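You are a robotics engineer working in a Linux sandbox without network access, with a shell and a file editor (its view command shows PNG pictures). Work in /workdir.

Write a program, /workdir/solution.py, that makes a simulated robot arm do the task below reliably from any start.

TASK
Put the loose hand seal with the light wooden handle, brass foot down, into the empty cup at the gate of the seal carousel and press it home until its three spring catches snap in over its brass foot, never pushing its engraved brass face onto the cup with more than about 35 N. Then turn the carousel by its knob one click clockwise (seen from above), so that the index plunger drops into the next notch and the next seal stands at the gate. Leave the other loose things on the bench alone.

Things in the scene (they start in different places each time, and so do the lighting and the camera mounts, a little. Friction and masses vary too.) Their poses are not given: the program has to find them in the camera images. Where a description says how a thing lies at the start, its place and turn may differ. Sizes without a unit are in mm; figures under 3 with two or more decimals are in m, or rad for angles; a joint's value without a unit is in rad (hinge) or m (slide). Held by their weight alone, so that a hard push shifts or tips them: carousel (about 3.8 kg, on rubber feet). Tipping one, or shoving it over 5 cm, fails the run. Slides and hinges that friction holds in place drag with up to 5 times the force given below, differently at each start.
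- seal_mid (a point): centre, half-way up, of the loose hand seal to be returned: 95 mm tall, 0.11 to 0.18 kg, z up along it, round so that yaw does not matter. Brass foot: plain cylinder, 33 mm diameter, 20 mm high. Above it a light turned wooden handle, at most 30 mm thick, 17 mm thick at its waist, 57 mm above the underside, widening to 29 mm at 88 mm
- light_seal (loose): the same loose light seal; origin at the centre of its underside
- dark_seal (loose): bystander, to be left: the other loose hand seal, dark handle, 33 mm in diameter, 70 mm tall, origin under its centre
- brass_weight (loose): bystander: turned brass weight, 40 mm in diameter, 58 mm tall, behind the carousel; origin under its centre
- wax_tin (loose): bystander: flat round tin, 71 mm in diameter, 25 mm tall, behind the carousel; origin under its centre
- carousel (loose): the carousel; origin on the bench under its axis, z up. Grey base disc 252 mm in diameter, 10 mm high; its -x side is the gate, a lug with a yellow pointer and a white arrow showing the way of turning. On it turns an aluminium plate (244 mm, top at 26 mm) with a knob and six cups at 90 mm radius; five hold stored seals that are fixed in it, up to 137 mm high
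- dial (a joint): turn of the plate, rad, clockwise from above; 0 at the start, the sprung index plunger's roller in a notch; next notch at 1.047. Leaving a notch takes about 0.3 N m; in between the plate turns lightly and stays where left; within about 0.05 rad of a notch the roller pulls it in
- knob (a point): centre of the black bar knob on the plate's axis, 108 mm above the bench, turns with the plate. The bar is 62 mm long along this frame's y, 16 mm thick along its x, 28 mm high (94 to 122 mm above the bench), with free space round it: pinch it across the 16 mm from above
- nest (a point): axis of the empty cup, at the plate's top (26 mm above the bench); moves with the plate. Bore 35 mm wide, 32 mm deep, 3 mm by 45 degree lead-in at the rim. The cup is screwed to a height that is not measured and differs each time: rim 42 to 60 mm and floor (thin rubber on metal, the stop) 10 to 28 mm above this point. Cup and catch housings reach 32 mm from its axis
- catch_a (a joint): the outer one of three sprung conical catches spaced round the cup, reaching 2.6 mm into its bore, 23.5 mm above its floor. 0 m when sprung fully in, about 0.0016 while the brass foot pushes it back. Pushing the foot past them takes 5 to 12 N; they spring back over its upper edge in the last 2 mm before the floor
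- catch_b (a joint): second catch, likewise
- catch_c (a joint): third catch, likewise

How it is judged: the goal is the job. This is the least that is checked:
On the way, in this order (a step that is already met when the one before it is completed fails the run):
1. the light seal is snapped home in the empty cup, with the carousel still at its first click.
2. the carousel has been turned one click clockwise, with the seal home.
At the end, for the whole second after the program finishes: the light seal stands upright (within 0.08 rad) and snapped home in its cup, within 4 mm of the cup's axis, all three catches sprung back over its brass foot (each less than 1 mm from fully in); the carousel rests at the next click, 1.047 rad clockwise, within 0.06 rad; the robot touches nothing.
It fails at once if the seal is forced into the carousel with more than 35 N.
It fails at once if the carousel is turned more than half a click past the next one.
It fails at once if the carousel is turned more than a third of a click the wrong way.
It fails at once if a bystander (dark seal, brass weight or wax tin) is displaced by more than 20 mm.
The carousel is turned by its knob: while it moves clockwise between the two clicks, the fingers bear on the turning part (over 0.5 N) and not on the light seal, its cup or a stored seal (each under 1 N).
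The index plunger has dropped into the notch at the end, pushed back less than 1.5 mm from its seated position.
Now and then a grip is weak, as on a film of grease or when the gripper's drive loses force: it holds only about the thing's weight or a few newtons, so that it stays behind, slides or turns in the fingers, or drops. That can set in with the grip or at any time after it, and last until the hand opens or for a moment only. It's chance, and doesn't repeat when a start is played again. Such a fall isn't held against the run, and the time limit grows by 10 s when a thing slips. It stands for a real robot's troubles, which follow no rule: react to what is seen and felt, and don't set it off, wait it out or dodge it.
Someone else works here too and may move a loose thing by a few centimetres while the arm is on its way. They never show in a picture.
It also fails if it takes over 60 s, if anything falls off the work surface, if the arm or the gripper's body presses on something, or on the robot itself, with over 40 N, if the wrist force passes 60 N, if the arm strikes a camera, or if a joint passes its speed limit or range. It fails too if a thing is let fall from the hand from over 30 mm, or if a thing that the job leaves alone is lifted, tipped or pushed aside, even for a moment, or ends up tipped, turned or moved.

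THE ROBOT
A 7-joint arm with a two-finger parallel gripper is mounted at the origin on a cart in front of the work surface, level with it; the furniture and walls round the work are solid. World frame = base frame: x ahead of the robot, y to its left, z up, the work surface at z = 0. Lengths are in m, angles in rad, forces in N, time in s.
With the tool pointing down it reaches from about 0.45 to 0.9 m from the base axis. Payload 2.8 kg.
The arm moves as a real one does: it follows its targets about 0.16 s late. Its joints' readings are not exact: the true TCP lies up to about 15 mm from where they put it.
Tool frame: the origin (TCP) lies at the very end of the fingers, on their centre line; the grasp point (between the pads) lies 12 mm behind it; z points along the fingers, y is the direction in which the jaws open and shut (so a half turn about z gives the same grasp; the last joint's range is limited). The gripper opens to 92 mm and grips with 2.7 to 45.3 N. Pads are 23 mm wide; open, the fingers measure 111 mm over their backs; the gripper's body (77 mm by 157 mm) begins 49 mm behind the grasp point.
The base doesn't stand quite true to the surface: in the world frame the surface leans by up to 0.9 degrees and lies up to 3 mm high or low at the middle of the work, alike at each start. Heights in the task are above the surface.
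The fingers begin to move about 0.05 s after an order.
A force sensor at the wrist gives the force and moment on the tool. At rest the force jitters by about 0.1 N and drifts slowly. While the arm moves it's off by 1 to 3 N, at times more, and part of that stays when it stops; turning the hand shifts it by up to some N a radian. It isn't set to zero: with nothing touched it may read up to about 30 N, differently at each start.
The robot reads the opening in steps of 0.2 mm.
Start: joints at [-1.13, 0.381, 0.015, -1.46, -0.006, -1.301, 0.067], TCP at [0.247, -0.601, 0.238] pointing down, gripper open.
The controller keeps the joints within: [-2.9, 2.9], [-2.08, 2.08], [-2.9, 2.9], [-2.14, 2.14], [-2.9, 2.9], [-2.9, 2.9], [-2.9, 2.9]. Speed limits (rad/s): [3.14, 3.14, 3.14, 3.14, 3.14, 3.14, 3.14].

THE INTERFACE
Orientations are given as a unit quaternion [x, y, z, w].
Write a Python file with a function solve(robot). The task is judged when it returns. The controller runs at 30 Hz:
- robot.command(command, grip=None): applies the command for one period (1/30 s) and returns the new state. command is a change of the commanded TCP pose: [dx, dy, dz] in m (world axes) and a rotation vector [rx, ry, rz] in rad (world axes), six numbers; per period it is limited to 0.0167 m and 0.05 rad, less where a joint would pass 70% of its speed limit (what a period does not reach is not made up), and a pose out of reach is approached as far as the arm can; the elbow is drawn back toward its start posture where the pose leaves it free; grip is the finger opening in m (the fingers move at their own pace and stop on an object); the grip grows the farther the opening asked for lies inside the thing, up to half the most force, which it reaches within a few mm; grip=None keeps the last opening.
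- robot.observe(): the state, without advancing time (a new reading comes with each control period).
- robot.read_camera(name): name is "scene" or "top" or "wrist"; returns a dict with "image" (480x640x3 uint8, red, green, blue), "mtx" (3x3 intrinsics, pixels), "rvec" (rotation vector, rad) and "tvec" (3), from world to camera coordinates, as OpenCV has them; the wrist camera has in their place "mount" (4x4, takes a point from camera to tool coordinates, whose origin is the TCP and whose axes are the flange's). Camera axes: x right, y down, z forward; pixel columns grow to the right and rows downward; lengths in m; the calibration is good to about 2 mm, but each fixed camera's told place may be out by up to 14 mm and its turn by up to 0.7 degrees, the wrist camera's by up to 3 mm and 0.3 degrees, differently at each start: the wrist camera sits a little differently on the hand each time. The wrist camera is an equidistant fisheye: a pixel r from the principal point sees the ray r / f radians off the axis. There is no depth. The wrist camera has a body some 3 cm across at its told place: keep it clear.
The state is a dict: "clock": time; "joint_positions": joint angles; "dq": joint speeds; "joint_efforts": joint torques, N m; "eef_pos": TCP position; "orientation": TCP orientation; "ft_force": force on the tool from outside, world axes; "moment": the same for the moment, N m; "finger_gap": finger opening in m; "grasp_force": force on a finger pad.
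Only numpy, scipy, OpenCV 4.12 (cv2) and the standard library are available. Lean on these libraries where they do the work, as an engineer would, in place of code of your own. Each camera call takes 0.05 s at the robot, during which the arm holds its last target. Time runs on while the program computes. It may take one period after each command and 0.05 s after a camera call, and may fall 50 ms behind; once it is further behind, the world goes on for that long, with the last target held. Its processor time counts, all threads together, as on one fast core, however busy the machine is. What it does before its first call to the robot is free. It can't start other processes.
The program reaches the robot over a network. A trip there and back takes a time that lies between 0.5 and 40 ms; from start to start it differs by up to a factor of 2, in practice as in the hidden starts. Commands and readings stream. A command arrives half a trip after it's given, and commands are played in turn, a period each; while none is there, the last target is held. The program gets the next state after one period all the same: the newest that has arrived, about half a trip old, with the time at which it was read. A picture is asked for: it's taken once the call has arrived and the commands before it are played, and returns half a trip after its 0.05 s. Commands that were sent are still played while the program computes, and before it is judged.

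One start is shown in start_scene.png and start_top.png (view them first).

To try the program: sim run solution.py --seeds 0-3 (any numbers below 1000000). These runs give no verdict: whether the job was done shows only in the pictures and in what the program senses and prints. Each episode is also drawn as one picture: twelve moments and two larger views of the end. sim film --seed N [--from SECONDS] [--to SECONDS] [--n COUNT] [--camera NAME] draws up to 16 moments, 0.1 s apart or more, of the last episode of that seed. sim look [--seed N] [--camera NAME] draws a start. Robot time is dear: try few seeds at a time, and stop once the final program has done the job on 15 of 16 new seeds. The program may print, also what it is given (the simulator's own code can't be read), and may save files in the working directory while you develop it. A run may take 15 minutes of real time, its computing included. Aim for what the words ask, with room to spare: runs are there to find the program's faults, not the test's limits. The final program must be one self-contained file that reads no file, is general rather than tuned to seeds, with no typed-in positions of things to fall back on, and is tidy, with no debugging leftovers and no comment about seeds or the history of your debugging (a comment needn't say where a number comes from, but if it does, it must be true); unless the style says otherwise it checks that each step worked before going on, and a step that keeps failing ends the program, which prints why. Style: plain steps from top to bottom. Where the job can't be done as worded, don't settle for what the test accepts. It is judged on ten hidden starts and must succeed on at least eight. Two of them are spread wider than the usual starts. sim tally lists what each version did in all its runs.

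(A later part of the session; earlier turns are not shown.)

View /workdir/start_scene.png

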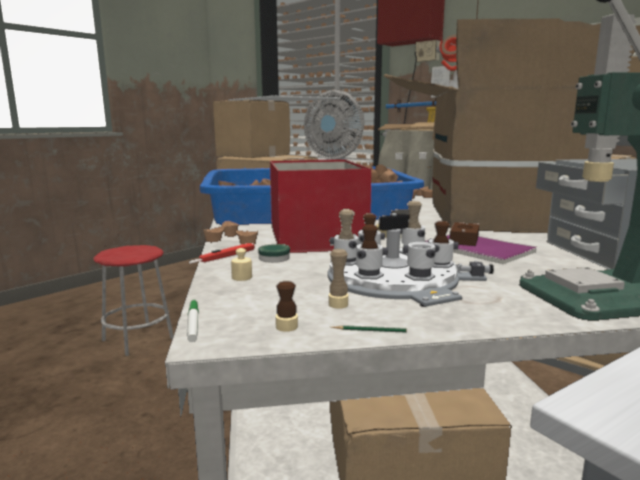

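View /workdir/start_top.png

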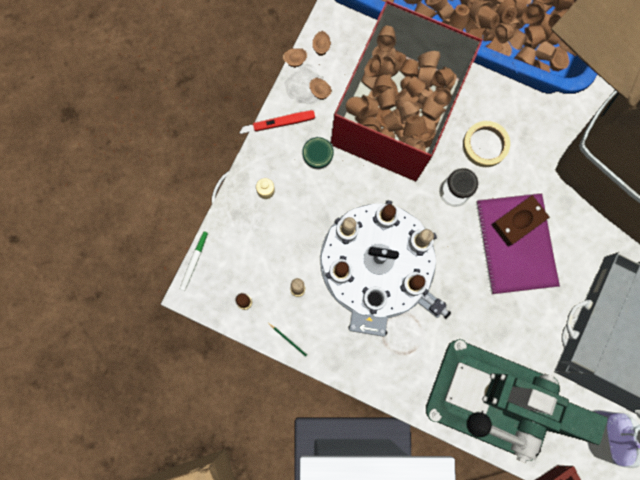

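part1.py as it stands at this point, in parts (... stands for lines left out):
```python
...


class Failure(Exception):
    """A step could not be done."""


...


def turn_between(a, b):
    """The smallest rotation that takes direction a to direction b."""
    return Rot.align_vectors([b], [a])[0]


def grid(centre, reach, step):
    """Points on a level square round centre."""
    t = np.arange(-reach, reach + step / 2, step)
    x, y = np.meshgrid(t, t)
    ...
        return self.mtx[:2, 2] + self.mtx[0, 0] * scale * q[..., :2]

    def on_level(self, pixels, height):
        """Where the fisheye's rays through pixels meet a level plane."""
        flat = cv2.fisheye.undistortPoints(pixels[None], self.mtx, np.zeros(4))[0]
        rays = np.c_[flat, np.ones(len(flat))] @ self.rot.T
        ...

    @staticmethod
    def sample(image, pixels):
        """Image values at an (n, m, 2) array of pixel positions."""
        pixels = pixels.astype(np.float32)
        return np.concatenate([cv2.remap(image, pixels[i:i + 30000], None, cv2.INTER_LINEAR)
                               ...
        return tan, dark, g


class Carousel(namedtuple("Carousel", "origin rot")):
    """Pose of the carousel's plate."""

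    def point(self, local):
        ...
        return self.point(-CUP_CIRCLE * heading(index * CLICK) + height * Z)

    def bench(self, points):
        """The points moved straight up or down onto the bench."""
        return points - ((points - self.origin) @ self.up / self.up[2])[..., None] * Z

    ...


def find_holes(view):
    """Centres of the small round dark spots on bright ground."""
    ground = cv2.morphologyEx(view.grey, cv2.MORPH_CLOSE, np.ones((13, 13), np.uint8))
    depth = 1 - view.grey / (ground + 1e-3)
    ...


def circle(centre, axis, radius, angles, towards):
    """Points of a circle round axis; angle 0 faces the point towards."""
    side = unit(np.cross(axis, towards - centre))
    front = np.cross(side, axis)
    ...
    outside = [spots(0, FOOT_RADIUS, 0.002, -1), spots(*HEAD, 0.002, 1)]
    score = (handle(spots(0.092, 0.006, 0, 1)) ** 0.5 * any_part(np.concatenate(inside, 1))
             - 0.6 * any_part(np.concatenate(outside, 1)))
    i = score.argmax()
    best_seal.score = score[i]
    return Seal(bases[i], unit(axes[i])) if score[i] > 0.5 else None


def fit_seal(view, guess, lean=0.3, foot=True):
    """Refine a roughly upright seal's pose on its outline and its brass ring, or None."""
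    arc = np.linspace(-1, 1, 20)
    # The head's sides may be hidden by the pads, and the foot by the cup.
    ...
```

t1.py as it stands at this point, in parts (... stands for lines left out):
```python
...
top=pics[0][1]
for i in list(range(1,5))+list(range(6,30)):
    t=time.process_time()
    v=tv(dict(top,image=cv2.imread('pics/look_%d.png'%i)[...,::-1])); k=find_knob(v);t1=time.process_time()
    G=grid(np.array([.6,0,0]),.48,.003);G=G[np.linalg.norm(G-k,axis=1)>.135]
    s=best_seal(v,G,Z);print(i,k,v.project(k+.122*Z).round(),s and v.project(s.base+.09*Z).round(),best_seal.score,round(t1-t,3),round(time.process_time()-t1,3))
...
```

```bash
cd /workdir; cat > solution.py <<'E'
"""Return the light hand seal to the carousel's empty cup, then turn the carousel one click.

The top camera gives rough places. Everything precise is measured by the wrist camera close to
where it is needed, so the errors of the joint readings cancel. The steps are in solve(), at the end.
"""
from collections import namedtuple

import cv2
import numpy as np
from scipy.interpolate import PchipInterpolator
from scipy.optimize import least_squares
from scipy.spatial.transform import Rotation as Rot

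cv2.setNumThreads(1)

Z = np.array([0.0, 0.0, 1.0])
RATE = 30
CLICK = np.pi / 3
WORKSPACE_MIDDLE, WORKSPACE_REACH = np.array([0.6, 0.0, 0.0]), 0.48
NEAREST_REACH = 0.42

# The carousel, in its own frame: origin on the bench under the axis, the empty cup on -x.
BASE_TOP, BASE_RADIUS, PLATE_TOP = 0.010, 0.126, 0.026
CUP_CIRCLE, CUP_REACH = 0.090, 0.032
BORE_RADIUS, BORE_DEPTH, LEAD_IN = 0.0175, 0.032, 0.003
KNOB_TOP, KNOB_WIDTH, KNOB_LENGTH = 0.122, 0.016, 0.062
STORED_TOP = 0.137
HOLE_CIRCLE, HOLE_SPLIT = 0.108, 0.1234      # the plate has a pair of holes between each two cups
HOLE_ANGLES = ((np.arange(6) + 0.5)[:, None] * CLICK + [-HOLE_SPLIT, HOLE_SPLIT]).ravel()
HOLES = np.c_[HOLE_CIRCLE * np.cos(HOLE_ANGLES), HOLE_CIRCLE * np.sin(HOLE_ANGLES), np.full(12, PLATE_TOP)]

# The seal's circles: (height above its underside, radius).
FOOT = (0.0, 0.0165)
RING = (0.020, 0.0155)                       # the bright upper edge of the brass foot
BULGE = (0.030, 0.014)
WAIST = (0.057, 0.0085)
HEAD = (0.088, 0.0145)
CROWN = (0.092, 0.006)                       # well inside the head, for judging the wood's colour
SEAL_TOP, DARK_TOP = 0.095, 0.070

# Handling.
SWING_HEIGHT, LOOK_HEIGHT = 0.36, 0.24
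OPEN_GAP, KNOB_GAP, WIDE_GAP = 0.046, 0.040, 0.090
HEAD_DEPTH = 0.024                           # the handle's head is held this far behind the fingertips
GRIP_HEIGHT = HEAD[0] - HEAD_DEPTH
PRESS_FORCE, FEED_SPEED = 22.0, 0.011
YIELD_RATE = 0.0005                          # m/s for each newton of force error
PIVOT_GRIP = 3.0                             # light enough for the seal to swing between the pads

Seal = namedtuple("Seal", "base axis")


class Failure(Exception):
    """A step could not be done."""


# ---------------------------------------------------------------- geometry

def unit(v):
    return v / (np.linalg.norm(v, axis=-1, keepdims=True) + 1e-12)


def apart(a, b):
    """Distance seen from above."""
    return np.linalg.norm((a - b)[..., :2], axis=-1)


def wrap(angle, period=2 * np.pi):
    return (angle + period / 2) % period - period / 2


def heading(angle):
    return np.stack([np.cos(angle), np.sin(angle), np.zeros_like(angle)], -1)


def bearing(point):
    return np.arctan2(point[1], point[0])


def at_height(point, z):
    return np.array([point[0], point[1], z])


def ramp(x, low, high):
    return np.clip((x - low) / (high - low), 0, 1)


def ease(u):
    return u * u * (3 - 2 * u)


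def grid(centre, reach, step):
    """Points on a level square round centre."""
    t = np.arange(-reach, reach + step / 2, step)
    x, y = np.meshgrid(t, t)
    return centre + np.c_[x.ravel(), y.ravel(), np.zeros(x.size)]


def circle(centre, axis, radius, angles, towards):
    """Points of a circle round axis; angle 0 faces the point towards."""
    side = unit(np.cross(axis, towards - centre))
    front = np.cross(side, axis)
    return centre + radius * (np.cos(angles)[:, None] * front + np.sin(angles)[:, None] * side)


def turn_between(a, b):
    """The smallest rotation that takes direction a to direction b."""
    return Rot.align_vectors([b], [a])[0]


def pointing_down(yaw, up=Z):
    """Tool orientation with the camera towards yaw and the jaws across it."""
    return turn_between(Z, up) * Rot.from_rotvec(yaw * Z) * Rot.from_rotvec([np.pi, 0, 0])


def easy_yaw(yaw, point):
    """Of the two yaws that give the same grasp at point, the one that suits the last joint."""
    return bearing(point) + wrap(yaw - bearing(point), np.pi)


class Carousel(namedtuple("Carousel", "origin rot")):
    """Pose of the carousel's plate."""

    @property
    def up(self):
        return self.rot.apply(Z)

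    @property
    def yaw(self):
        return bearing(self.rot.apply([1.0, 0, 0]))

    def point(self, local):
        return self.origin + self.rot.apply(local)

    def cup(self, height, index=0):
        """A point on a cup's axis; cup 0 is the one that starts empty."""
        return self.point(-CUP_CIRCLE * heading(index * CLICK) + height * Z)

    def cups(self):
        return np.array([self.cup(0, i) for i in range(6)])

    def bench(self, points):
        """The points moved straight up or down onto the bench."""
        return points - ((points - self.origin) @ self.up / self.up[2])[..., None] * Z

    def bench_grid(self, near, reach, step):
        """Places on the bench round near that the carousel leaves free."""
        places = self.bench(grid(near, reach, step))
        return places[apart(places, self.origin) > BASE_RADIUS]

    def turned(self, angle):
        return Carousel(self.origin, self.rot * Rot.from_rotvec(angle * Z))

    def moved(self, x):
        return Carousel(self.origin + x[:3], Rot.from_rotvec(x[3:6]) * self.rot)


class Scene:
    """What is known of the things that stay: the carousel, its cup's rim height and the dark seal."""

    def __init__(self, carousel, rim):
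        self.carousel, self.rim, self.dark = carousel, rim, None

    @property
    def up(self):
        return self.carousel.up

    def above_floor(self, height=0.0):
        """A point on the cup's axis."""
        return self.carousel.cup(self.rim - BORE_DEPTH + height)

    def see_carousel(self, view, turned=False):
        seen = fit_carousel(view, self.carousel, turned)
        self.carousel = seen or self.carousel
        return seen is not None

    def see_dark_seal(self, view, near):
        self.dark = best_seal(view, self.carousel.bench_grid(near, 0.25, 0.004), self.up, dark=True) or self.dark


# ---------------------------------------------------------------- pictures

class View:
    """A picture, scaled so that the bench is white, with its camera's pose in the world."""

    def __init__(self, shot, rot, pos, taken_at=None):
        self.mtx, self.rot, self.pos = np.asarray(shot["mtx"], float), rot, pos
        self.taken_at, self.fisheye = taken_at, "mount" in shot
        image = shot["image"].astype(np.float32)
        pixels = image[::8, ::8].reshape(-1, 3)
        level = pixels.mean(1)
        bench = (np.ptp(pixels, axis=1) < 0.25 * level) & (level > np.percentile(level, 55))
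        white = np.median(pixels[bench] if bench.sum() > 50 else pixels, axis=0)
        self.rgb = cv2.GaussianBlur(image / (white + 1), (0, 0), 0.7)
        self.grey = cv2.cvtColor(self.rgb, cv2.COLOR_RGB2GRAY)

    def project(self, points):
        q = (points - self.pos) @ self.rot
        r = np.hypot(q[..., :1], q[..., 1:2]) + 1e-12
        scale = np.arctan2(r, q[..., 2:]) / r if self.fisheye else 1 / q[..., 2:]
        return self.mtx[:2, 2] + self.mtx[0, 0] * scale * q[..., :2]

    def on_level(self, pixels, height):
        """Where the fisheye's rays through pixels meet a level plane."""
        flat = cv2.fisheye.undistortPoints(pixels[None], self.mtx, np.zeros(4))[0]
        rays = np.c_[flat, np.ones(len(flat))] @ self.rot.T
        return self.pos + rays * (height - self.pos[2]) / rays[:, 2:]

    def colours(self, points):
        """At (n, m, 3) points: likeness to light wood or brass, likeness to dark wood, and brightness."""
        r, g, b = np.moveaxis(sample(self.rgb, self.project(points)), -1, 0)
        warmth = (r - b) / ((r + g + b) / 3 + 0.05)
        yellow = (g - b) / (np.abs(r - b) + 1e-3)
        tan = ramp(warmth, 0.09, 0.16) * ramp(warmth, 0.62, 0.5) * ramp(yellow, 0.25, 0.37)
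        dark = ramp(warmth, 0.15, 0.25) * ramp(yellow, 0.5, 0.42) * ramp(g, 0.5, 0.4)
        return tan, dark, g


def sample(image, pixels):
    """Image values at an (n, m, 2) array of pixel positions."""
    pixels, most = pixels.astype(np.float32), 30000
    return np.concatenate([cv2.remap(image, pixels[i:i + most], None, cv2.INTER_LINEAR)
                           for i in range(0, len(pixels), most)])


def find_knob(view):
    """Rough place of the carousel, from its black bar with the bright screw, or None."""
    step, half = 0.002, 22
    points = grid(WORKSPACE_MIDDLE + KNOB_TOP * Z, WORKSPACE_REACH - BASE_RADIUS, step)
    points = points.reshape(round(np.sqrt(len(points))), -1, 3)
    plan = sample(view.rgb.max(2), view.project(points))
    y, x = np.mgrid[-half:half + 1, -half:half + 1] * step
    scores = []
    for angle in np.arange(0, np.pi, np.pi / 18):
        along, across = x * np.cos(angle) + y * np.sin(angle), y * np.cos(angle) - x * np.sin(angle)
        bar = (abs(along) < KNOB_LENGTH / 2) & (abs(across) < KNOB_WIDTH / 2) & (np.hypot(x, y) > 0.004)
        template = cv2.GaussianBlur(1 - bar.astype(np.float32), (0, 0), 1)
        scores.append(cv2.matchTemplate(plan, template, cv2.TM_CCOEFF_NORMED))
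    _, score, _, (col, row) = cv2.minMaxLoc(np.max(scores, axis=0))
    return at_height(points[row + half, col + half], 0.0) if score > 0.5 else None


def find_spots(view):
    """Centres of the small round dark spots on bright ground."""
    ground = cv2.morphologyEx(view.grey, cv2.MORPH_CLOSE, np.ones((13, 13), np.uint8))
    darkness = 0.72 - view.grey / (ground + 1e-3)
    _, labels, stats, _ = cv2.connectedComponentsWithStats(((darkness > 0) & (ground > 0.8)).astype(np.uint8))
    spots = []
    for i, (x, y, w, h, area) in enumerate(stats):
        if 6 <= area <= 130 and abs(w - h) <= 0.35 * max(w, h) and area > 0.6 * w * h:
            m = cv2.moments(darkness[y:y + h, x:x + w] * (labels[y:y + h, x:x + w] == i))
            spots.append([x + m["m10"] / m["m00"], y + m["m01"] / m["m00"]])
    return np.array(spots).reshape(-1, 2)


def match_holes(view, level):
    """Match the spots to the plate's holes. Gives a rough pose, the holes' numbers and their pixels, or None."""
    pixels = find_spots(view)
    if len(pixels) < 6:
        return None
    seen = view.on_level(pixels, level + PLATE_TOP)[:, :2] @ [1, 1j]
    model = HOLES[:, :2] @ [1, 1j]
    spin = (seen[None] - seen[:, None]) / (model[1] - model[0])
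    best = None
    for i, j in np.argwhere(abs(abs(spin) - 1) < 0.15):
        turn, centre = spin[i, j], seen[i] - spin[i, j] * model[0]
        for tolerance in (0.010, 0.004, 0.003):
            distance = abs((centre + turn * model)[:, None] - seen)
            holes = np.flatnonzero(distance.min(1) < tolerance)
            spots = distance.argmin(1)[holes]
            if len(holes) < 3:
                break
            turn, centre = np.polyfit(model[holes], seen[spots], 1)
        if len(holes) >= 6 and (best is None or len(holes) > len(best[1])):
            origin = np.array([centre.real, centre.imag, level])
            best = Carousel(origin, Rot.from_rotvec(np.angle(turn) * Z)), holes, pixels[spots]
    return best


def fit_carousel(view, last=None, turned=False):
    """Pose of the plate from a wrist picture, or None. Unless turned, it is at the same click as last."""
    match = match_holes(view, last.origin[2] if last else 0.0)
    if match is None:
        return None
    rough, holes, pixels = match

    def misfit(x):
        plate = rough.moved(x)
        lean = (plate.up - last.up) / 0.01 if last else (plate.up - Z) / 0.2
        return np.r_[(view.project(plate.point(HOLES[holes])) - pixels).ravel(), lean]

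    fit = least_squares(misfit, np.zeros(6), loss="soft_l1", f_scale=0.4, x_scale=0.001, max_nfev=15)
    if np.median(abs(fit.fun)) > 0.5:
        return None
    # The holes repeat with each click. The knob leaves two choices, and the empty cup or the last pose one.
    choices = [rough.moved(fit.x).turned(k * CLICK) for k in range(6)]
    if turned or not last:
        bar = np.array([[0, y, KNOB_TOP] for y in (-0.026, -0.02, -0.014, 0.014, 0.02, 0.026)])
        darkest = sample(view.grey, view.project(np.array([c.point(bar) for c in choices[:3]]))).mean(1).argmin()
        choices = choices[darkest::3]
    if last:
        return min(choices, key=lambda c: abs(wrap(c.yaw - last.yaw)))
    return min(choices, key=lambda c: np.sum(view.colours(grid(c.cup(0.085), 0.008, 0.002)[None])[:2]))


def rim_height(views, carousel):
    """Height of the empty cup's rim, from the edge between its dark bore and its bright lead-in."""
    heights = PLATE_TOP + np.arange(0.039, 0.063, 0.00025)
    angles = np.linspace(0, 2 * np.pi, 60, endpoint=False)
    contrast = 0
    for view in views:
        inner, outer = (sample(view.grey, view.project(
            circle(carousel.cup(-LEAD_IN), carousel.up, radius, angles, view.pos)
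            + heights[:, None, None] * carousel.up)) for radius in (BORE_RADIUS - 0.0007, BORE_RADIUS + 0.0007))
        contrast = contrast + np.sqrt(np.clip(outer - inner, 0, None)).mean(1)
    return heights[contrast.argmax()]


def best_seal(view, bases, axes, dark=False, lying=False):
    """The candidate pose whose outline best holds a seal's colours, or None."""
    def handle(points):
        tan, dark_wood, light = view.colours(points)
        return (dark_wood if dark else tan * ramp(light, 0.3, 0.45) * ramp(light, 1.0, 0.88)).mean(1)

    def any_part(points):
        tan, dark_wood, _ = view.colours(points)
        return np.maximum(tan, dark * dark_wood).mean(1)

    bases, axes = (a.reshape(-1, 3) for a in np.broadcast_arrays(bases, axes))
    axes = axes * (DARK_TOP / SEAL_TOP if dark else 1.0)
    for height, looks_right in ((CROWN[0], handle), (BULGE[0], any_part)):
        if len(bases):
            keep = looks_right((bases + height * axes)[:, None]) > 0.3
            bases, axes = bases[keep], axes[keep]
    if not len(bases):
        return None
    sight = unit(bases + WAIST[0] * axes - view.pos)
    side = unit(np.cross(axes, sight))
    along = np.cross(sight, side)
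    end_on = abs(np.sum(unit(axes) * sight, 1))[:, None]

    def spots(height, radius, margin, end):
        centre = bases + height * axes
        wide, long = (radius + margin) * side, end * (radius * end_on + margin) * along
        return np.stack([centre + wide, centre - wide, centre + long,
                         centre + 0.7 * (long + wide), centre + 0.7 * (long - wide)], 1)

    inside = np.hstack([spots(*part, -0.002, end) for part, end in ((FOOT, -1), (BULGE, 0), (WAIST, 0), (HEAD, 1))])
    outside = np.hstack([spots(*FOOT, 0.002, -1), spots(*HEAD, 0.002, 1)])
    if lying:
        outside = np.hstack([outside[:, [0, 1, 2, 5, 6]], spots(*WAIST, 0.003, 0)[:, :2],
                             spots(SEAL_TOP, HEAD[1], 0.002, 1)[:, 2:]])
    score = np.sqrt(handle(spots(*CROWN, 0, 1))) * any_part(inside) - 0.6 * any_part(outside)
    if lying or dark:
        score -= 0.6 * ramp(view.colours(outside)[2], 0.6, 0.45).mean(1)
    i = score.argmax()
    return Seal(bases[i], unit(axes[i])) if score[i] > (0.65 if lying else 0.5) else None


def fit_seal(view, guess, lean=0.3, foot=True):
    """Refine a roughly upright seal's pose on its outline and its brass ring, or None."""
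    arc = np.linspace(-1, 1, 20)
    if foot:        # the sides of the head are left out, since the pads may hide them
        parts = [(HEAD, arc), (HEAD, np.pi + arc), (RING, 1.5 * arc), (RING, 1.4 * arc), (FOOT, 1.2 * arc)]
    else:
        parts = [(HEAD, 1.5 * arc), (HEAD, np.pi + 1.5 * arc)]
    on_head, on_ring = (np.repeat([part is which for part, _ in parts], len(arc))[:, None] for which in (HEAD, RING))

    def pose(x):
        return Seal(guess.base + x[:3], unit(guess.axis + [x[3], x[4], 0]))

    def outline(x, grow=0.0):
        base, axis = pose(x)
        return view.project(np.vstack([circle(base + h * axis, axis, r + grow, angles, view.pos)
                                       for (h, r), angles in parts]))

    def misfit(x, edges, normals):
        return np.r_[np.sum((outline(x) - edges) * normals, 1), x[3:] / lean, x[:3] / 0.02]

    x = np.zeros(5)
    for reach in (8, 5, 2.5):
        pixels = outline(x)
        normals = unit(outline(x, 0.001) - pixels)
        offsets = np.arange(-reach, reach + 0.1, 0.25)
        strips = sample(view.rgb, pixels[:, None] + offsets[:, None] * normals[:, None])
        tint = strips @ [0.5, 0.5, -1]
        edge = np.where(on_head, 0.3, 0.1) * abs(np.gradient(strips.mean(2), axis=1)) - np.gradient(tint, axis=1)
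        strength = cv2.GaussianBlur(np.where(on_ring, tint, edge), (7, 1), 2)
        fit = least_squares(misfit, x, args=(pixels + offsets[strength.argmax(1), None] * normals, normals),
                            loss="cauchy", f_scale=reach / 5, x_scale=[1, 1, 1, 10, 10], max_nfev=8)
        x = fit.x
    return pose(x) if np.mean(abs(fit.fun[:-5]) < 1) > 0.72 else None


def standing_seal(view, scene, near, reach):
    """The light seal, if it stands on the bench within reach of near."""
    rough = best_seal(view, scene.carousel.bench_grid(near, reach, 0.002), scene.up)
    return rough and fit_seal(view, rough, lean=0.05)


def seal_in_cup(view, scene):
    """The light seal, if it stands in the cup at any depth."""
    for height in np.arange(0, 0.03, 0.006):
        guess = Seal(scene.above_floor(height), scene.up)
        seal = best_seal(view, *guess) and fit_seal(view, guess, lean=0.01, foot=False)
        if seal and apart(seal.base, guess.base) < 0.006:
            return seal
    return None


def seal_on_carousel(view, scene):
    """The light seal, if it is perched on the cup's rim or stands on the plate or the gate."""
    places = scene.carousel.bench(grid(scene.carousel.origin, BASE_RADIUS + 0.04, 0.003))
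    places = places[apart(places[:, None], scene.carousel.cups()).min(1) > 0.04]
    perches = grid(scene.above_floor(BORE_DEPTH - 0.002), 0.014, 0.002)[:, None]
    for bases, axes in ((perches, unit(grid(scene.up, 0.3, 0.1))),
                        (places + PLATE_TOP * Z, scene.up), (places + BASE_TOP * Z, scene.up)):
        rough = best_seal(view, bases, axes)
        seal = rough and fit_seal(view, rough)
        if seal:
            return seal
    return None


def lying_seal(view, scene, near, reach):
    """The light seal, if it lies on the bench within reach of near."""
    heads = scene.carousel.bench_grid(near, reach, 0.003) + HEAD[1] * Z
    heads = heads[view.colours(heads[:, None])[0][:, 0] > 0.5]
    beside = heads[:, None] + 0.03 * heading(np.arange(8) * np.pi / 4)
    if len(heads):
        heads = heads[(view.colours(beside)[2] > 0.65).sum(1) >= 4]
    axes = heading(np.linspace(-np.pi, np.pi, 72, endpoint=False))
    seal = best_seal(view, heads[:, None] - HEAD[0] * axes, axes, lying=True)
    if not seal:
        return None
    axes = heading(bearing(seal.axis) + np.linspace(-0.1, 0.1, 11))
    heads = grid(seal.base + HEAD[0] * seal.axis, 0.005, 0.001)
    return best_seal(view, heads[:, None] - HEAD[0] * axes, axes, lying=True)


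def held_seal(arm, view):
    """The seal's pose in the fingers, however it has slid or swung there."""
    x, _, z = arm.tool.as_matrix().T
    seal = fit_seal(view, Seal(arm.tcp + GRIP_HEIGHT * z, -z))
    shift, swing = np.reshape(np.meshgrid(np.arange(-0.01, 0.011, 0.002), np.arange(-0.4, 0.41, 0.03)), (2, -1, 1))
    axes = np.sin(swing) * x - np.cos(swing) * z
    for slide in (0, 0.006, 0.012, 0.018, 0.024, -0.006, -0.012):
        if not seal:
            rough = best_seal(view, arm.tcp + shift * x + (slide - HEAD_DEPTH) * z - HEAD[0] * axes, axes)
            seal = rough and fit_seal(view, rough)
    if not seal:
        raise Failure("the seal is not seen upright in the fingers")
    return seal


# ---------------------------------------------------------------- the arm

class Arm:
    """Smooth moves, grips, presses and pictures on top of the robot's interface."""

    def __init__(self, robot):
        self.robot = robot
        self.state = robot.observe()
        self.pos, self.rot = self.tcp, self.tool       # the target
        self.mount_fix = np.zeros(4)                   # the wrist camera's shift and tilt, across the tool
        self.held_gap = None                           # the opening on the seal, while it is carried

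    @property
    def tcp(self):
        return np.array(self.state["eef_pos"], float)

    @property
    def tool(self):
        return Rot.from_quat(self.state["orientation"])

    @property
    def gap(self):
        return self.state["finger_gap"]

    @property
    def force(self):
        return np.array(self.state["ft_force"], float)

    def say(self, text):
        print(f"{self.state['clock']:.1f} s: {text}")

    def step(self, pos, rot, grip=None):
        self.state = self.robot.command(np.r_[pos - self.pos, (rot * self.rot.inv()).as_rotvec()], grip)
        self.pos, self.rot = pos, rot
        if self.held_gap and self.gap < self.held_gap - 0.004:
            self.held_gap = None
            raise Failure("the seal slipped out of the fingers")

    def hold(self, periods, grip=None):
        """Stand still. Gives the mean force."""
        forces = []
        for _ in range(periods):
            self.step(self.pos, self.rot, grip)
            forces.append(self.force)
        return np.mean(forces, axis=0)

    def settle(self):
        """Wait for the arm to catch up, and count further moves from where it stands."""
        self.hold(6)
        for _ in range(15):
            pos, rot = self.tcp, self.tool
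            self.hold(2)
            if np.linalg.norm(self.tcp - pos) < 0.00015 and (self.tool * rot.inv()).magnitude() < 0.001:
                break
        self.pos, self.rot = self.tcp, self.tool

    def move(self, *points, rot=None, speed=0.3, grip=None, guard=None):
        """Move smoothly through the points. A force above guard makes it back off and fail."""
        first, rest = self.rot, self.force
        points = np.array([self.pos, *points])
        lengths = np.r_[0, np.cumsum(np.linalg.norm(np.diff(points, axis=0), axis=1) + 1e-6)]
        path = PchipInterpolator(lengths / lengths[-1], points)
        turn = ((first if rot is None else rot) * first.inv()).as_rotvec()
        seconds = max(1.5 * lengths[-1] / speed, np.sqrt(5 * lengths[-1]), 1.15 * np.linalg.norm(turn), 0.15)
        for u in ease(np.linspace(0, 1, int(RATE * seconds) + 2)[1:]):
            self.step(path(u), Rot.from_rotvec(u * turn) * first, grip)
            if guard and np.linalg.norm(self.force - rest) > guard:
                self.back_off()
                raise Failure("the hand met something on its way")
        self.settle()

    def back_off(self):
        goal = self.tcp + 0.01 * Z
        while np.linalg.norm(goal - self.pos) > 1e-6:
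            self.step(self.pos + np.clip(goal - self.pos, -0.008, 0.008), self.rot)
        self.settle()

    def fingers(self, opening):
        """Open or shut, and wait until the fingers have stopped."""
        self.held_gap = None
        self.hold(5, opening)
        for _ in range(20):
            gap = self.gap
            self.hold(3)
            if abs(self.gap - gap) < 0.0003:
                break

    def pinch(self, width, opening):
        """Shut firmly on something of the given width, taking it afresh if the grip is weak."""
        for _ in range(3):
            self.fingers(width - 0.013)
            if abs(self.gap - width) > 0.005:
                break
            if self.state["grasp_force"] > 12:
                return
            self.say("the grip is weak; taking hold again")
            self.fingers(opening)
        raise Failure("the fingers get no firm hold")

    def press(self, up, travel, enough=0.8 * PRESS_FORCE):
        """Feed down until the force is enough, then ease off. Gives the way gone, or None if it never was."""
        rest, start, firm = self.hold(4), self.tcp, 0
        for _ in range(int(RATE * (4 + travel / FEED_SPEED))):
            force = self.force - rest
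            push, gone = force @ up, (start - self.tcp) @ up
            firm = firm + 1 if push > enough else 0
            if firm >= 4 or gone > travel:
                break
            speed = np.clip(YIELD_RATE * (PRESS_FORCE - push), -0.02, FEED_SPEED)
            self.step(self.pos - up * speed / RATE + give_way(force - push * up), self.rot)
        self.move(self.pos + max(0.0, (self.tcp - self.pos) @ up) * up)
        return gone if firm >= 4 else None

    def look(self):
        shot = self.robot.read_camera("wrist")
        self.state = self.robot.observe()
        taken_at = np.asarray(shot["mount"], float), self.tcp, self.tool
        return View(shot, *wrist_camera_pose(*taken_at, self.mount_fix), taken_at)

    def look_from_top(self):
        shot = self.robot.read_camera("top")
        rot = cv2.Rodrigues(np.asarray(shot["rvec"], float))[0].T
        return View(shot, rot, -rot @ np.ravel(shot["tvec"]))


def wrist_camera_pose(mount, tcp, tool, fix):
    rot = tool * Rot.from_rotvec([fix[2], fix[3], 0]) * Rot.from_matrix(mount[:3, :3])
    return rot.as_matrix(), tcp + tool.apply(mount[:3, 3] + [fix[0], fix[1], 0])


def give_way(force):
    """The step that eases an unwanted force."""
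    return unit(force) * np.clip(np.linalg.norm(force) - 2.0, 0, 10) * YIELD_RATE / RATE


# ---------------------------------------------------------------- finding things

def find_things(arm):
    """Rough places of the carousel and the light seal."""
    for _ in range(3):
        view = arm.look_from_top()
        centre = find_knob(view)
        if centre is not None:
            places = grid(WORKSPACE_MIDDLE, WORKSPACE_REACH, 0.003)
            seal = best_seal(view, places[apart(places, centre) > BASE_RADIUS], Z)
            if seal:
                return centre, seal.base
    raise Failure("the top camera does not show both the carousel and the light seal")


def swing_to(arm, goal):
    """Rise, and swing round the base above the clutter to goal."""
    radius = np.hypot(*arm.pos[:2]) - 0.03
    arc = radius * heading(np.linspace(bearing(arm.pos), bearing(goal), 6)[:-1]) + SWING_HEIGHT * Z
    arm.move(*arc, goal, rot=pointing_down(bearing(goal) - 1.0), speed=0.45)


def survey(arm):
    """Measure the carousel, its cup and the wrist camera's true seat, from two turns of the hand."""
    views = [arm.look()]
    for turn in (1.5, -1.5, 1.5):
        arm.move(arm.pos, rot=Rot.from_rotvec(turn * Z) * arm.rot)
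        views = [views[-1], arm.look()]
        carousel, matches = fit_carousel(views[1]), [match_holes(view, 0.0) for view in views]
        if carousel is None or None in matches:
            continue

        def misfit(x):
            errors = [x[6:] / 0.02]
            for view, (rough, holes, pixels) in zip(views, matches):
                holes = (holes + 2 * round((rough.yaw - carousel.yaw) / CLICK)) % len(HOLES)
                view.rot, view.pos = wrist_camera_pose(*view.taken_at, x[6:])
                errors.append((view.project(carousel.moved(x).point(HOLES[holes])) - pixels).ravel())
            return np.concatenate(errors)

        x = least_squares(misfit, np.zeros(10), loss="soft_l1", f_scale=0.4, x_scale=0.001, max_nfev=15).x
        if np.median(abs(misfit(x))) < 0.4 and np.linalg.norm(x[6:8]) < 0.007:
            arm.mount_fix, carousel = x[6:], carousel.moved(x)
            return Scene(carousel, rim_height(views, carousel)), views[1]
    raise Failure("the wrist camera could not measure the carousel")


def search(arm, scene, last_place):
    """Look for a lost seal from above where the hand is, and then from along the way it came."""
    here = arm.pos
    for spot in (here, here + unit(last_place - here) * 0.08, scene.carousel.origin, last_place):
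        spot = max(np.hypot(*spot[:2]), NEAREST_REACH) * heading(bearing(spot)) + LOOK_HEIGHT * Z
        arm.move(at_height(arm.pos, max(arm.pos[2], LOOK_HEIGHT - 0.04)), spot,
                 rot=pointing_down(bearing(spot), scene.up), grip=OPEN_GAP if spot is here else WIDE_GAP)
        view = arm.look()
        seal = (seal_in_cup(view, scene) or standing_seal(view, scene, spot, 0.25)
                or lying_seal(view, scene, spot, 0.3) or seal_on_carousel(view, scene))
        if seal:
            return seal
    raise Failure("the light seal is nowhere the hand can take it from")


# ---------------------------------------------------------------- the seal

def grasp_yaw(scene, place):
    """The easiest yaw at place that keeps the hand off the carousel and the dark seal."""
    cups = scene.carousel.cups()
    body, bracket, fingers = (0.039, 0.079), (0.03, 0.02), (0.012, OPEN_GAP / 2 + 0.01)

    def clearance(yaw, centre, half_size, posts, radius):
        local = Rot.from_rotvec(-yaw * Z).apply(posts - centre)[:, :2]
        return np.linalg.norm(np.clip(abs(local) - half_size, 0, None), axis=1).min() - radius

    def merit(yaw):
        room = min(clearance(yaw, place, body, cups[1:], HEAD[1]),
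                   clearance(yaw, place - 0.06 * heading(yaw), bracket, cups[1:], HEAD[1]),
                   clearance(yaw, place, fingers, cups, CUP_REACH),
                   clearance(yaw, place, fingers, scene.dark.base[None], HEAD[1]) if scene.dark else 1.0)
        return min(room, 0.02) - 0.002 * abs(yaw - bearing(place))

    return max(bearing(place) + np.linspace(-1.6, 1.6, 17), key=merit)


def pick_up(arm, scene, seal):
    """Take the standing seal by the head of its handle. Gives the place where it stood."""
    up = scene.up

    def grasp_point(seal):
        return seal.base + HEAD[0] * seal.axis - HEAD_DEPTH * up

    for _ in range(4):
        above = grasp_point(seal) + 0.066 * up
        rise = [at_height(arm.pos, max(arm.pos[2], above[2]))]
        over = [above + 0.05 * up] if apart(above, arm.pos) > 0.06 else []
        arm.move(*rise, *over, above, rot=pointing_down(grasp_yaw(scene, seal.base), up), speed=0.4, grip=OPEN_GAP)
        view, aimed = arm.look(), seal
        scene.see_dark_seal(view, aimed.base)
        seal = fit_seal(view, aimed) or standing_seal(view, scene, aimed.base, 0.08)
        if not seal:
            raise Failure("the seal is not where it was seen")
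        if apart(seal.base, aimed.base) < 0.009:
            break
    else:
        raise Failure("the seal keeps moving")
    arm.move(grasp_point(seal) + 0.04 * up, grasp_point(seal), speed=0.1, guard=10)
    seal = fit_seal(arm.look(), seal)
    if not seal:
        raise Failure("the seal is not between the fingers")
    if apart(grasp_point(seal), arm.pos) > 0.001:
        arm.move(grasp_point(seal), guard=10)
    arm.pinch(2 * HEAD[1], OPEN_GAP)
    arm.held_gap = arm.gap
    return seal.base


def way_round(scene, start, goal):
    """Waypoints that take the held seal clear of the stored seals and, if it can, not over the dark seal."""
    carousel = scene.carousel
    posts = np.vstack([carousel.cups()[1:], carousel.origin])
    vias = np.vstack([(start + goal) / 2, grid((start + goal) / 2, 0.15, 0.01)])
    u = np.linspace(0, 1, 12)[:, None, None]
    paths = np.concatenate([start + u * (vias - start), vias + u * (goal - vias)])
    clear = apart(paths[:, :, None], posts).min((0, 2)) > 0.055
    clear &= apart(paths, 0 * Z).min(0) > min(NEAREST_REACH, apart(goal, 0 * Z) - 0.005, apart(start, 0 * Z) - 0.005)
    if not clear.any():
        height = max(start[2], goal[2]) + STORED_TOP - DARK_TOP
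        return [at_height(start, height), at_height(goal, height), goal]
    cost = apart(vias, start) + apart(vias, goal)
    if scene.dark:
        cost += 4 * np.clip(0.055 - apart(paths, scene.dark.base).min(0), 0, None)
    return [vias[np.where(clear, cost, np.inf).argmin()], goal]


def carry_to_cup(arm, scene):
    """Lift the seal and bring it over the empty cup."""
    up, height = scene.up, max(scene.rim, DARK_TOP) + 0.016 + GRIP_HEIGHT
    arm.move(scene.carousel.bench(arm.pos) + height * up, speed=0.2)
    view = arm.look()
    sag = (arm.tcp - held_seal(arm, view).base) @ up - GRIP_HEIGHT
    if sag > 0.004:
        arm.move(arm.pos + sag * up)
        height += sag
    seen = fit_carousel(view, scene.carousel)
    if seen and apart(seen.origin, scene.carousel.origin) > 0.012:
        scene.carousel = seen
    goal = scene.carousel.cup(height)
    arm.move(*way_round(scene, arm.pos, goal), rot=pointing_down(easy_yaw(scene.carousel.yaw, goal), up), speed=0.25)


def insert(arm, scene):
    """Line the foot up with the bore, press it in and let go. True if the floor was felt at its depth."""
    for _ in range(6):
        view = arm.look()
        seal = held_seal(arm, view)
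        if not scene.see_carousel(view):
            continue
        up, goal = scene.up, scene.above_floor(BORE_DEPTH + 0.005)
        straighten = turn_between(seal.axis, up)
        if apart(seal.base, goal) < 0.001 and abs((seal.base - goal) @ up) < 0.003 and straighten.magnitude() < 0.04:
            break
        if straighten.magnitude() < 0.025:
            straighten = Rot.identity()
        goal = goal + straighten.apply(arm.tcp - seal.base)
        arm.move(goal + 0.6 * max(0.0, (arm.pos - goal) @ up) * up, goal, rot=straighten * arm.rot, speed=0.08)
    else:
        raise Failure("the seal could not be lined up with the cup")
    to_floor = (seal.base - scene.above_floor()) @ up
    gone = arm.press(up, to_floor + 0.005)
    arm.fingers(OPEN_GAP)
    return gone is not None and abs(gone - to_floor) < 0.003


def push_home(arm, scene, seal):
    """Press the seal that stands in the cup with the shut fingertips. True if the floor was felt at its depth."""
    up = scene.up
    arm.move(seal.base + (SEAL_TOP + 0.022) * up, grip=0.0)
    arm.fingers(0.0)
    arm.move(seal.base + (SEAL_TOP + 0.007) * up, speed=0.05, guard=10)
    to_floor = (arm.tcp - scene.above_floor(SEAL_TOP)) @ up
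    gone = arm.press(up, to_floor + 0.008)
    arm.move(arm.pos + 0.01 * up)
    return gone is not None and abs(gone - to_floor) < 0.006


def check_home(arm, scene, felt_floor):
    """Make sure by touch and by sight that the seal is home, pushing it the rest of the way if it is not."""
    for pushes in range(3):
        goal = scene.above_floor(SEAL_TOP + 0.05)
        arm.move(at_height(arm.pos, max(arm.pos[2], goal[2] - 0.01)), goal, speed=0.2, grip=OPEN_GAP,
                 rot=pointing_down(easy_yaw(scene.carousel.yaw, goal), scene.up))
        view = arm.look()
        scene.see_carousel(view)
        seal = seal_in_cup(view, scene)
        if not seal:
            raise Failure("the seal is not in the cup")
        proud = (seal.base - scene.above_floor()) @ scene.up
        if felt_floor and proud < 0.005:
            arm.say(f"the seal is home: floor felt, foot seen {1000 * proud:+.1f} mm from it")
            return
        if pushes < 2:
            arm.say("the seal is not surely home; pushing it with the fingertips")
            felt_floor = push_home(arm, scene, seal)
    raise Failure("the seal does not go home")


def stand_up(arm, scene, seal):
    """Raise a toppled seal's head in a light pinch, so that it pivots onto its foot. Gives its new pose."""
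    up, tip_depth = scene.up, 0.009
    for _ in range(3):
        head = seal.base + HEAD[0] * seal.axis
        arm.move(head + 0.14 * up, rot=pointing_down(easy_yaw(bearing(seal.axis), head), up), grip=OPEN_GAP, guard=15)
        aimed, seal = seal, lying_seal(arm.look(), scene, head, 0.08)
        if not seal:
            raise Failure("the toppled seal is not where it was seen")
        if apart(seal.base, aimed.base) < 0.02:
            break
    head = seal.base + HEAD[0] * seal.axis
    arm.move(head + 0.05 * up, head - tip_depth * up, rot=pointing_down(easy_yaw(bearing(seal.axis), head), up),
             speed=0.14, guard=10)
    opening = 2 * HEAD[1] + 0.002
    arm.fingers(opening)
    while arm.state["grasp_force"] < PIVOT_GRIP:
        opening -= 0.0002
        arm.hold(1, opening)
        if opening < 0.02:
            raise Failure("the toppled seal is not between the fingers")
    edge, hinge = seal.base - 0.011 * up, unit(np.cross(seal.axis, up))
    arc = Rot.from_rotvec(np.linspace(0.2, np.pi / 2, 8)[:, None] * hinge).apply(head - edge)
    arm.move(*(edge + arc - tip_depth * up), speed=0.12)
    arm.fingers(OPEN_GAP)
    return Seal(scene.carousel.bench(arm.pos), up)


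def let_go(arm, scene, place):
    """After a failed step: set the seal down at place if it is still held, and open the hand."""
    if arm.held_gap:
        try:
            above = at_height(place, max(arm.pos[2], place[2] + GRIP_HEIGHT + 0.03))
            if apart(above, arm.pos) > 0.02:
                arm.move(*way_round(scene, arm.pos, above), speed=0.25)
            arm.move(place + (GRIP_HEIGHT + 0.025) * scene.up, speed=0.1)
            arm.press(scene.up, 0.03, enough=4.0)
        except Failure as why:
            arm.say(why)
    arm.fingers(OPEN_GAP)


def return_seal(arm, scene, seal):
    """Get the seal home in the cup, from wherever a slip leaves it."""
    for _ in range(5):
        place = seal.base
        try:
            if seal.axis @ scene.up < 0.5:
                arm.say("the seal has toppled; standing it up")
                seal = stand_up(arm, scene, seal)
            felt_floor = False
            if np.linalg.norm(seal.base - scene.above_floor(0.012)) > 0.016:
                place = pick_up(arm, scene, seal)
                carry_to_cup(arm, scene)
                felt_floor = insert(arm, scene)
            check_home(arm, scene, felt_floor)
            return
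        except Failure as why:
            arm.say(f"{why}; looking for the seal again")
            let_go(arm, scene, place)
            seal = search(arm, scene, place)
    raise Failure("the seal could not be brought home in five tries")


# ---------------------------------------------------------------- the knob

def knob_grasp(carousel, angle):
    """Tool orientation with the jaws across the knob and room to turn it by angle."""
    return pointing_down(easy_yaw(carousel.yaw + np.pi / 2 + angle / 2, carousel.origin) - angle / 2, carousel.up)


def turn_knob(arm, carousel, angle):
    """Pinch the knob from above and turn it by angle, giving way to any other force."""
    rot = min((Rot.from_rotvec(half * carousel.up) * knob_grasp(carousel, angle) for half in (0, np.pi)),
              key=lambda r: (r * arm.rot.inv()).magnitude())
    arm.move(carousel.point((KNOB_TOP + 0.012) * Z), carousel.point((KNOB_TOP - 0.018) * Z), rot=rot, speed=0.1, guard=10)
    rest = arm.hold(4)
    arm.pinch(KNOB_WIDTH, KNOB_GAP)
    first = arm.rot
    for u in ease(np.r_[np.linspace(0, 1, 15 + int(50 * abs(angle))), np.ones(8)]):
        arm.step(arm.pos + give_way(arm.force - rest), Rot.from_rotvec(u * angle * carousel.up) * first)
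        if arm.gap > KNOB_WIDTH + 0.004:
            raise Failure("the knob twists the fingers apart")


def index_carousel(arm, scene):
    """Turn the plate one click clockwise, and see that it is there with the seal in its cup."""
    target, above = scene.carousel.yaw - CLICK, (STORED_TOP + 0.04) * Z
    arm.move(scene.carousel.point(above), rot=knob_grasp(scene.carousel, -CLICK), grip=KNOB_GAP)
    for tries_left in (4, 3, 2, 1, 0):
        view = arm.look()
        if not scene.see_carousel(view, turned=True):
            arm.move(arm.pos + 0.02 * Z)
            continue
        left = wrap(target - scene.carousel.yaw)
        if abs(left) < 0.02:
            arm.say(f"the carousel is at the next click, {left:+.4f} rad off")
            if not seal_in_cup(view, scene):
                raise Failure("the seal is not seen in its cup after the turn")
            return
        if tries_left:
            try:
                turn_knob(arm, scene.carousel, left)
            except Failure as why:
                arm.say(f"{why}; taking the knob again")
            arm.fingers(KNOB_GAP)
            arm.move(arm.pos + 0.03 * scene.up, scene.carousel.point(above), speed=0.15)
    raise Failure("the carousel does not come to the next click")


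# ---------------------------------------------------------------- the job

def solve(robot):
    arm = Arm(robot)
    try:
        # 1. Find the carousel and the light seal roughly, from the top camera.
        centre, place = find_things(arm)

        # 2. Measure them from above the carousel, with the wrist camera.
        swing_to(arm, centre + LOOK_HEIGHT * Z)
        scene, view = survey(arm)
        place = scene.carousel.bench(place + scene.carousel.origin - centre)
        seal = standing_seal(view, scene, place, 0.07) or Seal(place, scene.up)
        scene.see_dark_seal(view, place)

        # 3. Pick the seal up, carry it to the cup and press it home.
        return_seal(arm, scene, seal)

        # 4. Turn the carousel one click by its knob.
        index_carousel(arm, scene)
    except Failure as why:
        arm.say(f"stopped, because {why}")
E
sed -i 's/, grip=OPEN_GAP if spot is here else WIDE_GAP)/, grip=OPEN_GAP)/; s/^OPEN_GAP, KNOB_GAP, WIDE_GAP = 0.046, 0.040, 0.090/OPEN_GAP, KNOB_GAP = 0.046, 0.040/' solution.py
sed -i 's/cat part1.py part2.py tail.py/cat solution.py tail.py/' f.sh
cat > t3.py <<'E'
import pickle,glob,time,sys
src=open('solution.py').read().replace("    i = score.argmax()\n","    i = score.argmax(); SC.append(round(float(score[i]),2))\n")
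SC=[];exec(src)
np.set_printoptions(precision=3,suppress=True,linewidth=170)
class R:
    def __init__(r,c,s): r.c,r.s=c,s
    def observe(r): return r.s
    def read_camera(r,n): return r.c
if __name__=='__main__':
  log,pics=pickle.load(open(glob.glob('data/r_a_*')[0],'rb'))
  top=pics[0]
  for i in list(range(1,5))+list(range(6,30)):
    SC.clear();a=Arm(R(dict(top[1],image=cv2.imread('pics/look_%d.png'%i)[...,::-1]),top[2]));c,p=find_things(a)
    v=a.look_from_top();G=grid(WORKSPACE_MIDDLE,WORKSPACE_REACH,.003);s=best_seal(v,G[(apart(G,c)>.126)&(apart(G,p)>.03)],Z);print(i,c,p,SC,s and s.base)
  for f in sorted(glob.glob('data/r_*')):
    log,pics=pickle.load(open(f,'rb'));print(f)
    v=Arm(R(*pics[2][1:])).look(); c=fit_carousel(v); sc=Scene(c,rim_height([v],c))
    for n,c,s in pics[2:]:
        if '_a_' not in f and s['clock']>10: break
        v=Arm(R(c,s)).look();out=[]
        for fn in (lambda:seal_in_cup(v,sc),lambda:standing_seal(v,sc,s['eef_pos'],.25),lambda:lying_seal(v,sc,s['eef_pos'],.3),lambda:seal_on_carousel(v,sc),lambda:best_seal(v,sc.carousel.bench_grid(s['eef_pos'],.4,.004),sc.up,dark=True)):
            SC.clear();t=time.process_time();r=fn();out.append('%s %s %.2fs'%(r and r.base,SC[-2:],time.process_time()-t))
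        print(' %.1f'%s['clock'],' | '.join(out))
E
OMP_NUM_THREADS=1 OPENBLAS_NUM_THREADS=1 python3 t3.py
```

```text
1 [ 0.54  -0.036  0.   ] [0.495 0.222 0.   ] [0.91, 0.58] [ 0.996 -0.18   0.   ]
2 [0.556 0.054 0.   ] [0.525 0.246 0.   ] [0.88, 0.53] [0.153 0.327 0.   ]
3 [ 0.55  -0.014  0.   ] [0.663 0.249 0.   ] [0.86, 0.53] [0.153 0.312 0.   ]
4 [0.53  0.066 0.   ] [0.519 0.315 0.   ] [0.91, 0.6] [ 1.02  -0.162  0.   ]
6 [0.508 0.012 0.   ] [0.552 0.225 0.   ] [1.0, 0.62] [ 0.993 -0.144  0.   ]
7 [0.606 0.022 0.   ] [0.471 0.312 0.   ] [0.95, 0.51] [0.579 0.405 0.   ]
8 [0.602 0.056 0.   ] [0.537 0.342 0.   ] [0.84, 0.63] [0.957 0.099 0.   ]
9 [ 0.578 -0.056  0.   ] [0.531 0.315 0.   ] [0.86, 0.64] [ 1.032 -0.138  0.   ]
10 [0.552 0.034 0.   ] [0.489 0.303 0.   ] [1.0, 0.52] [ 1.047 -0.477  0.   ]
11 [ 0.612 -0.032  0.   ] [0.654 0.207 0.   ] [1.0, 0.65] [ 0.999 -0.177  0.   ]
12 [0.608 0.014 0.   ] [0.549 0.258 0.   ] [0.84, 0.53] [ 1.056 -0.459  0.   ]
13 [0.512 0.024 0.   ] [0.555 0.261 0.   ] [0.96, 0.52] [ 0.981 -0.171  0.   ]
14 [0.554 0.01  0.   ] [0.564 0.324 0.   ] [0.91, 0.63] [ 0.99  -0.159  0.   ]
15 [0.564 0.044 0.   ] [0.591 0.273 0.   ] [0.8, 0.65] [ 1.041 -0.168  0.   ]
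16 [ 0.594 -0.012  0.   ] [0.516 0.213 0.   ] [0.98, 0.51] [ 1.08  -0.471  0.   ]
17 [ 0.54  -0.004  0.   ] [0.564 0.276 0.   ] [0.99, 0.67] [ 1.014 -0.168  0.   ]
18 [0.558 0.032 0.   ] [0.546 0.225 0.   ] [0.9, 0.57] [ 1.011 -0.165  0.   ]
19 [ 0.542 -0.044  0.   ] [0.618 0.138 0.   ] [0.95, 0.57] [ 0.189 -0.138  0.   ]
20 [0.558 0.03  0.   ] [0.63  0.282 0.   ] [0.91, 0.51] [ 1.005 -0.165  0.   ]
21 [0.618 0.062 0.   ] [0.513 0.207 0.   ] [0.83, 0.54] [0.252 0.033 0.   ]
22 [0.572 0.042 0.   ] [0.48  0.255 0.   ] [0.83, 0.64] [ 1.014 -0.138  0.   ]
23 [ 0.556 -0.04   0.   ] [0.477 0.327 0.   ] [0.86, 0.68] [1.032 0.09  0.   ]
24 [ 0.516 -0.002  0.   ] [0.513 0.177 0.   ] [0.88, 0.59] [ 1.068 -0.48   0.   ]
25 [0.566 0.016 0.   ] [0.663 0.315 0.   ] [0.87, 0.56] [ 1.002 -0.147  0.   ]
26 [0.58  0.082 0.   ] [0.453 0.261 0.   ] [0.98, 0.63] [ 1.023 -0.177  0.   ]
27 [ 0.586 -0.03   0.   ] [0.549 0.267 0.   ] [0.88, 0.61] [ 0.183 -0.102  0.   ]
28 [ 0.584 -0.014  0.   ] [0.669 0.24  0.   ] [0.93, 0.64] [ 1.062 -0.051  0.   ]
29 [0.562 0.018 0.   ] [0.528 0.273 0.   ] [0.86, 0.54] [ 1.008 -0.15   0.   ]
data/r_0.602.pkl_17576
 6.7 None [] 0.00s | None [0.26] 0.02s | None [0.47] 0.10s | None [] 0.02s | [ 0.497  0.22  -0.002] [1.0] 0.06s
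 9.0 None [] 0.00s | [ 0.51   0.297 -0.002] [1.0] 0.11s | None [0.27] 0.05s | None [] 0.01s | [ 0.502  0.22  -0.002] [0.64] 0.05s
data/r_0.604.pkl_17579
 6.9 None [] 0.00s | None [0.45] 0.02s | None [0.6] 0.08s | None [0.21, 0.11] 0.02s | None [0.39] 0.07s
 9.3 None [] 0.00s | [ 0.506  0.337 -0.   ] [0.94] 0.15s | None [0.49] 0.07s | None [] 0.01s | [0.444 0.323 0.001] [0.57] 0.06s
data/r_0.607.pkl_17506
 6.6 None [] 0.00s | [ 0.499  0.329 -0.   ] [0.7] 0.12s | None [0.48] 0.05s | None [0.46, 0.46] 0.02s | [ 0.57   0.298 -0.001] [0.96] 0.07s
 8.7 None [] 0.00s | [ 0.49   0.349 -0.001] [1.0] 0.10s | None [0.45] 0.06s | None [0.09] 0.02s | [ 0.571  0.297 -0.001] [0.88] 0.05s
 9.5 None [] 0.00s | [ 0.49   0.348 -0.001] [1.0] 0.10s | None [0.32] 0.06s | None [0.17] 0.01s | [ 0.574  0.297 -0.001] [0.92] 0.06s
data/r_0.612.pkl_17514
 6.5 None [] 0.00s | [ 0.642  0.259 -0.005] [0.67] 0.12s | None [0.53] 0.10s | None [] 0.02s | [ 0.495  0.246 -0.002] [0.86] 0.07s
 8.8 None [] 0.00s | [ 0.66   0.247 -0.004] [1.0] 0.11s | None [0.21] 0.05s | None [] 0.02s | None [0.28] 0.06s
data/r_0.613.pkl_17505
 6.9 None [] 0.00s | None [0.45] 0.03s | None [0.52] 0.09s | None [0.14, 0.02] 0.02s | [ 0.591  0.308 -0.003] [0.88] 0.08s
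 9.3 None [] 0.00s | [ 0.465  0.319 -0.004] [1.0] 0.13s | None [0.53] 0.10s | None [] 0.01s | [ 0.595  0.308 -0.003] [0.9] 0.06s
data/r_0.619.pkl_17510
 6.5 None [] 0.00s | [ 0.563  0.225 -0.007] [1.0] 0.12s | None [0.65] 0.10s | None [0.23, 0.14] 0.02s | [ 0.572  0.31  -0.005] [0.86] 0.08s
 9.0 None [] 0.00s | [ 0.566  0.222 -0.005] [1.0] 0.11s | None [0.39] 0.07s | None [0.22] 0.02s | [ 0.575  0.305 -0.005] [0.78] 0.05s
data/r_a_0.617.pkl
 6.5 None [] 0.00s | None [0.55] 0.14s | None [0.62] 0.11s | None [0.58, 0.59] 0.22s | [ 0.562  0.252 -0.002] [0.97] 0.23s
 8.8 None [] 0.00s | [ 0.495  0.316 -0.002] [1.0] 0.09s | None [0.48] 0.05s | None [0.63] 0.10s | [ 0.561  0.253 -0.002] [0.94] 0.04s
 9.6 None [] 0.00s | [ 0.495  0.315 -0.002] [0.99] 0.09s | None [0.51] 0.06s | None [0.64] 0.09s | [ 0.564  0.251 -0.002] [0.99] 0.04s
 11.7 None [] 0.00s | [ 0.495  0.316 -0.001] [0.98] 0.09s | None [0.6] 0.05s | None [] 0.01s | [ 0.563  0.25  -0.002] [1.0] 0.02s
 13.7 None [] 0.00s | None [0.64] 0.12s | None [0.57] 0.07s | None [0.69] 0.10s | [ 0.561  0.25  -0.002] [0.75] 0.05s
 18.2 None [] 0.00s | None [0.51] 0.12s | None [0.49] 0.06s | None [0.31] 0.02s | [ 0.559  0.253 -0.002] [0.87] 0.08s
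 20.7 None [] 0.00s | None [0.59] 0.16s | [ 0.353 -0.006  0.011] [0.95, 1.0] 0.17s | None [] 0.02s | None [0.3] 0.07s
 23.7 None [] 0.00s | None [0.52] 0.17s | [ 0.35  -0.007  0.011] [0.9, 1.0] 0.14s | None [-0.19, 0.28] 0.02s | [ 0.562  0.251 -0.002] [0.88] 0.07s
 27.3 None [] 0.00s | None [0.63] 0.13s | [0.35  0.004 0.011] [0.94, 1.0] 0.07s | None [0.18, 0.23] 0.02s | None [0.3] 0.05s
 28.1 None [] 0.00s | None [0.53] 0.13s | [0.35  0.004 0.011] [0.92, 1.0] 0.07s | None [0.18, 0.24] 0.02s | None [0.28] 0.05s
 38.6 None [] 0.00s | [ 0.347  0.036 -0.004] [1.0] 0.10s | None [0.53] 0.05s | None [] 0.01s | [ 0.563  0.253 -0.002] [0.93] 0.06s
 40.1 None [] 0.00s | [ 0.349  0.037 -0.003] [0.99] 0.11s | None [0.48] 0.07s | None [] 0.01s | None [0.33] 0.05s
 42.3 None [] 0.00s | [ 0.35   0.04  -0.001] [0.99] 0.11s | None [0.5] 0.03s | None [] 0.02s | None [0.29] 0.03s
 44.7 None [] 0.00s | None [0.59] 0.14s | None [0.5] 0.09s | None [] 0.02s | None [0.26] 0.07s
 47.0 None [0.51, 0.51] 0.11s | None [0.62] 0.13s | None [0.62] 0.10s | [0.464 0.006 0.096] [0.84] 0.11s | [ 0.56   0.256 -0.002] [0.99] 0.07s
 47.7 None [0.51, 0.65] 0.13s | None [0.6] 0.13s | None [0.63] 0.10s | [0.464 0.007 0.087] [0.86] 0.12s | [ 0.561  0.254 -0.002] [1.0] 0.07s
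 54.6 [0.462 0.007 0.047] [0.89] 0.04s | None [0.45] 0.03s | None [0.54] 0.09s | None [0.33, 0.3] 0.14s | [ 0.562  0.253 -0.002] [0.89] 0.08s
 57.4 [0.462 0.005 0.047] [0.74] 0.04s | None [0.63] 0.14s | None [0.5] 0.07s | None [0.82, 0.2] 0.14s | None [0.2] 0.09s
data/r_b_0.625.pkl
 7.1 None [] 0.00s | [ 0.638  0.233 -0.003] [0.88] 0.14s | [0.624 0.309 0.013] [0.68, 0.69] 0.22s | None [0.0] 0.02s | None [0.46] 0.12s
 9.4 None [] 0.00s | [ 0.621  0.22  -0.002] [1.0] 0.17s | None [0.64] 0.15s | None [0.0] 0.02s | None [0.19] 0.09s
data/r_c_0.605.pkl
 6.8 None [] 0.00s | [ 0.532  0.249 -0.004] [1.0] 0.15s | [0.548 0.23  0.012] [0.74, 0.75] 0.13s | None [] 0.02s | [ 0.621  0.272 -0.004] [1.0] 0.10s
 9.2 None [] 0.00s | [ 0.536  0.247 -0.005] [1.0] 0.12s | None [0.46] 0.05s | None [] 0.02s | [ 0.624  0.273 -0.004] [0.89] 0.07s
```

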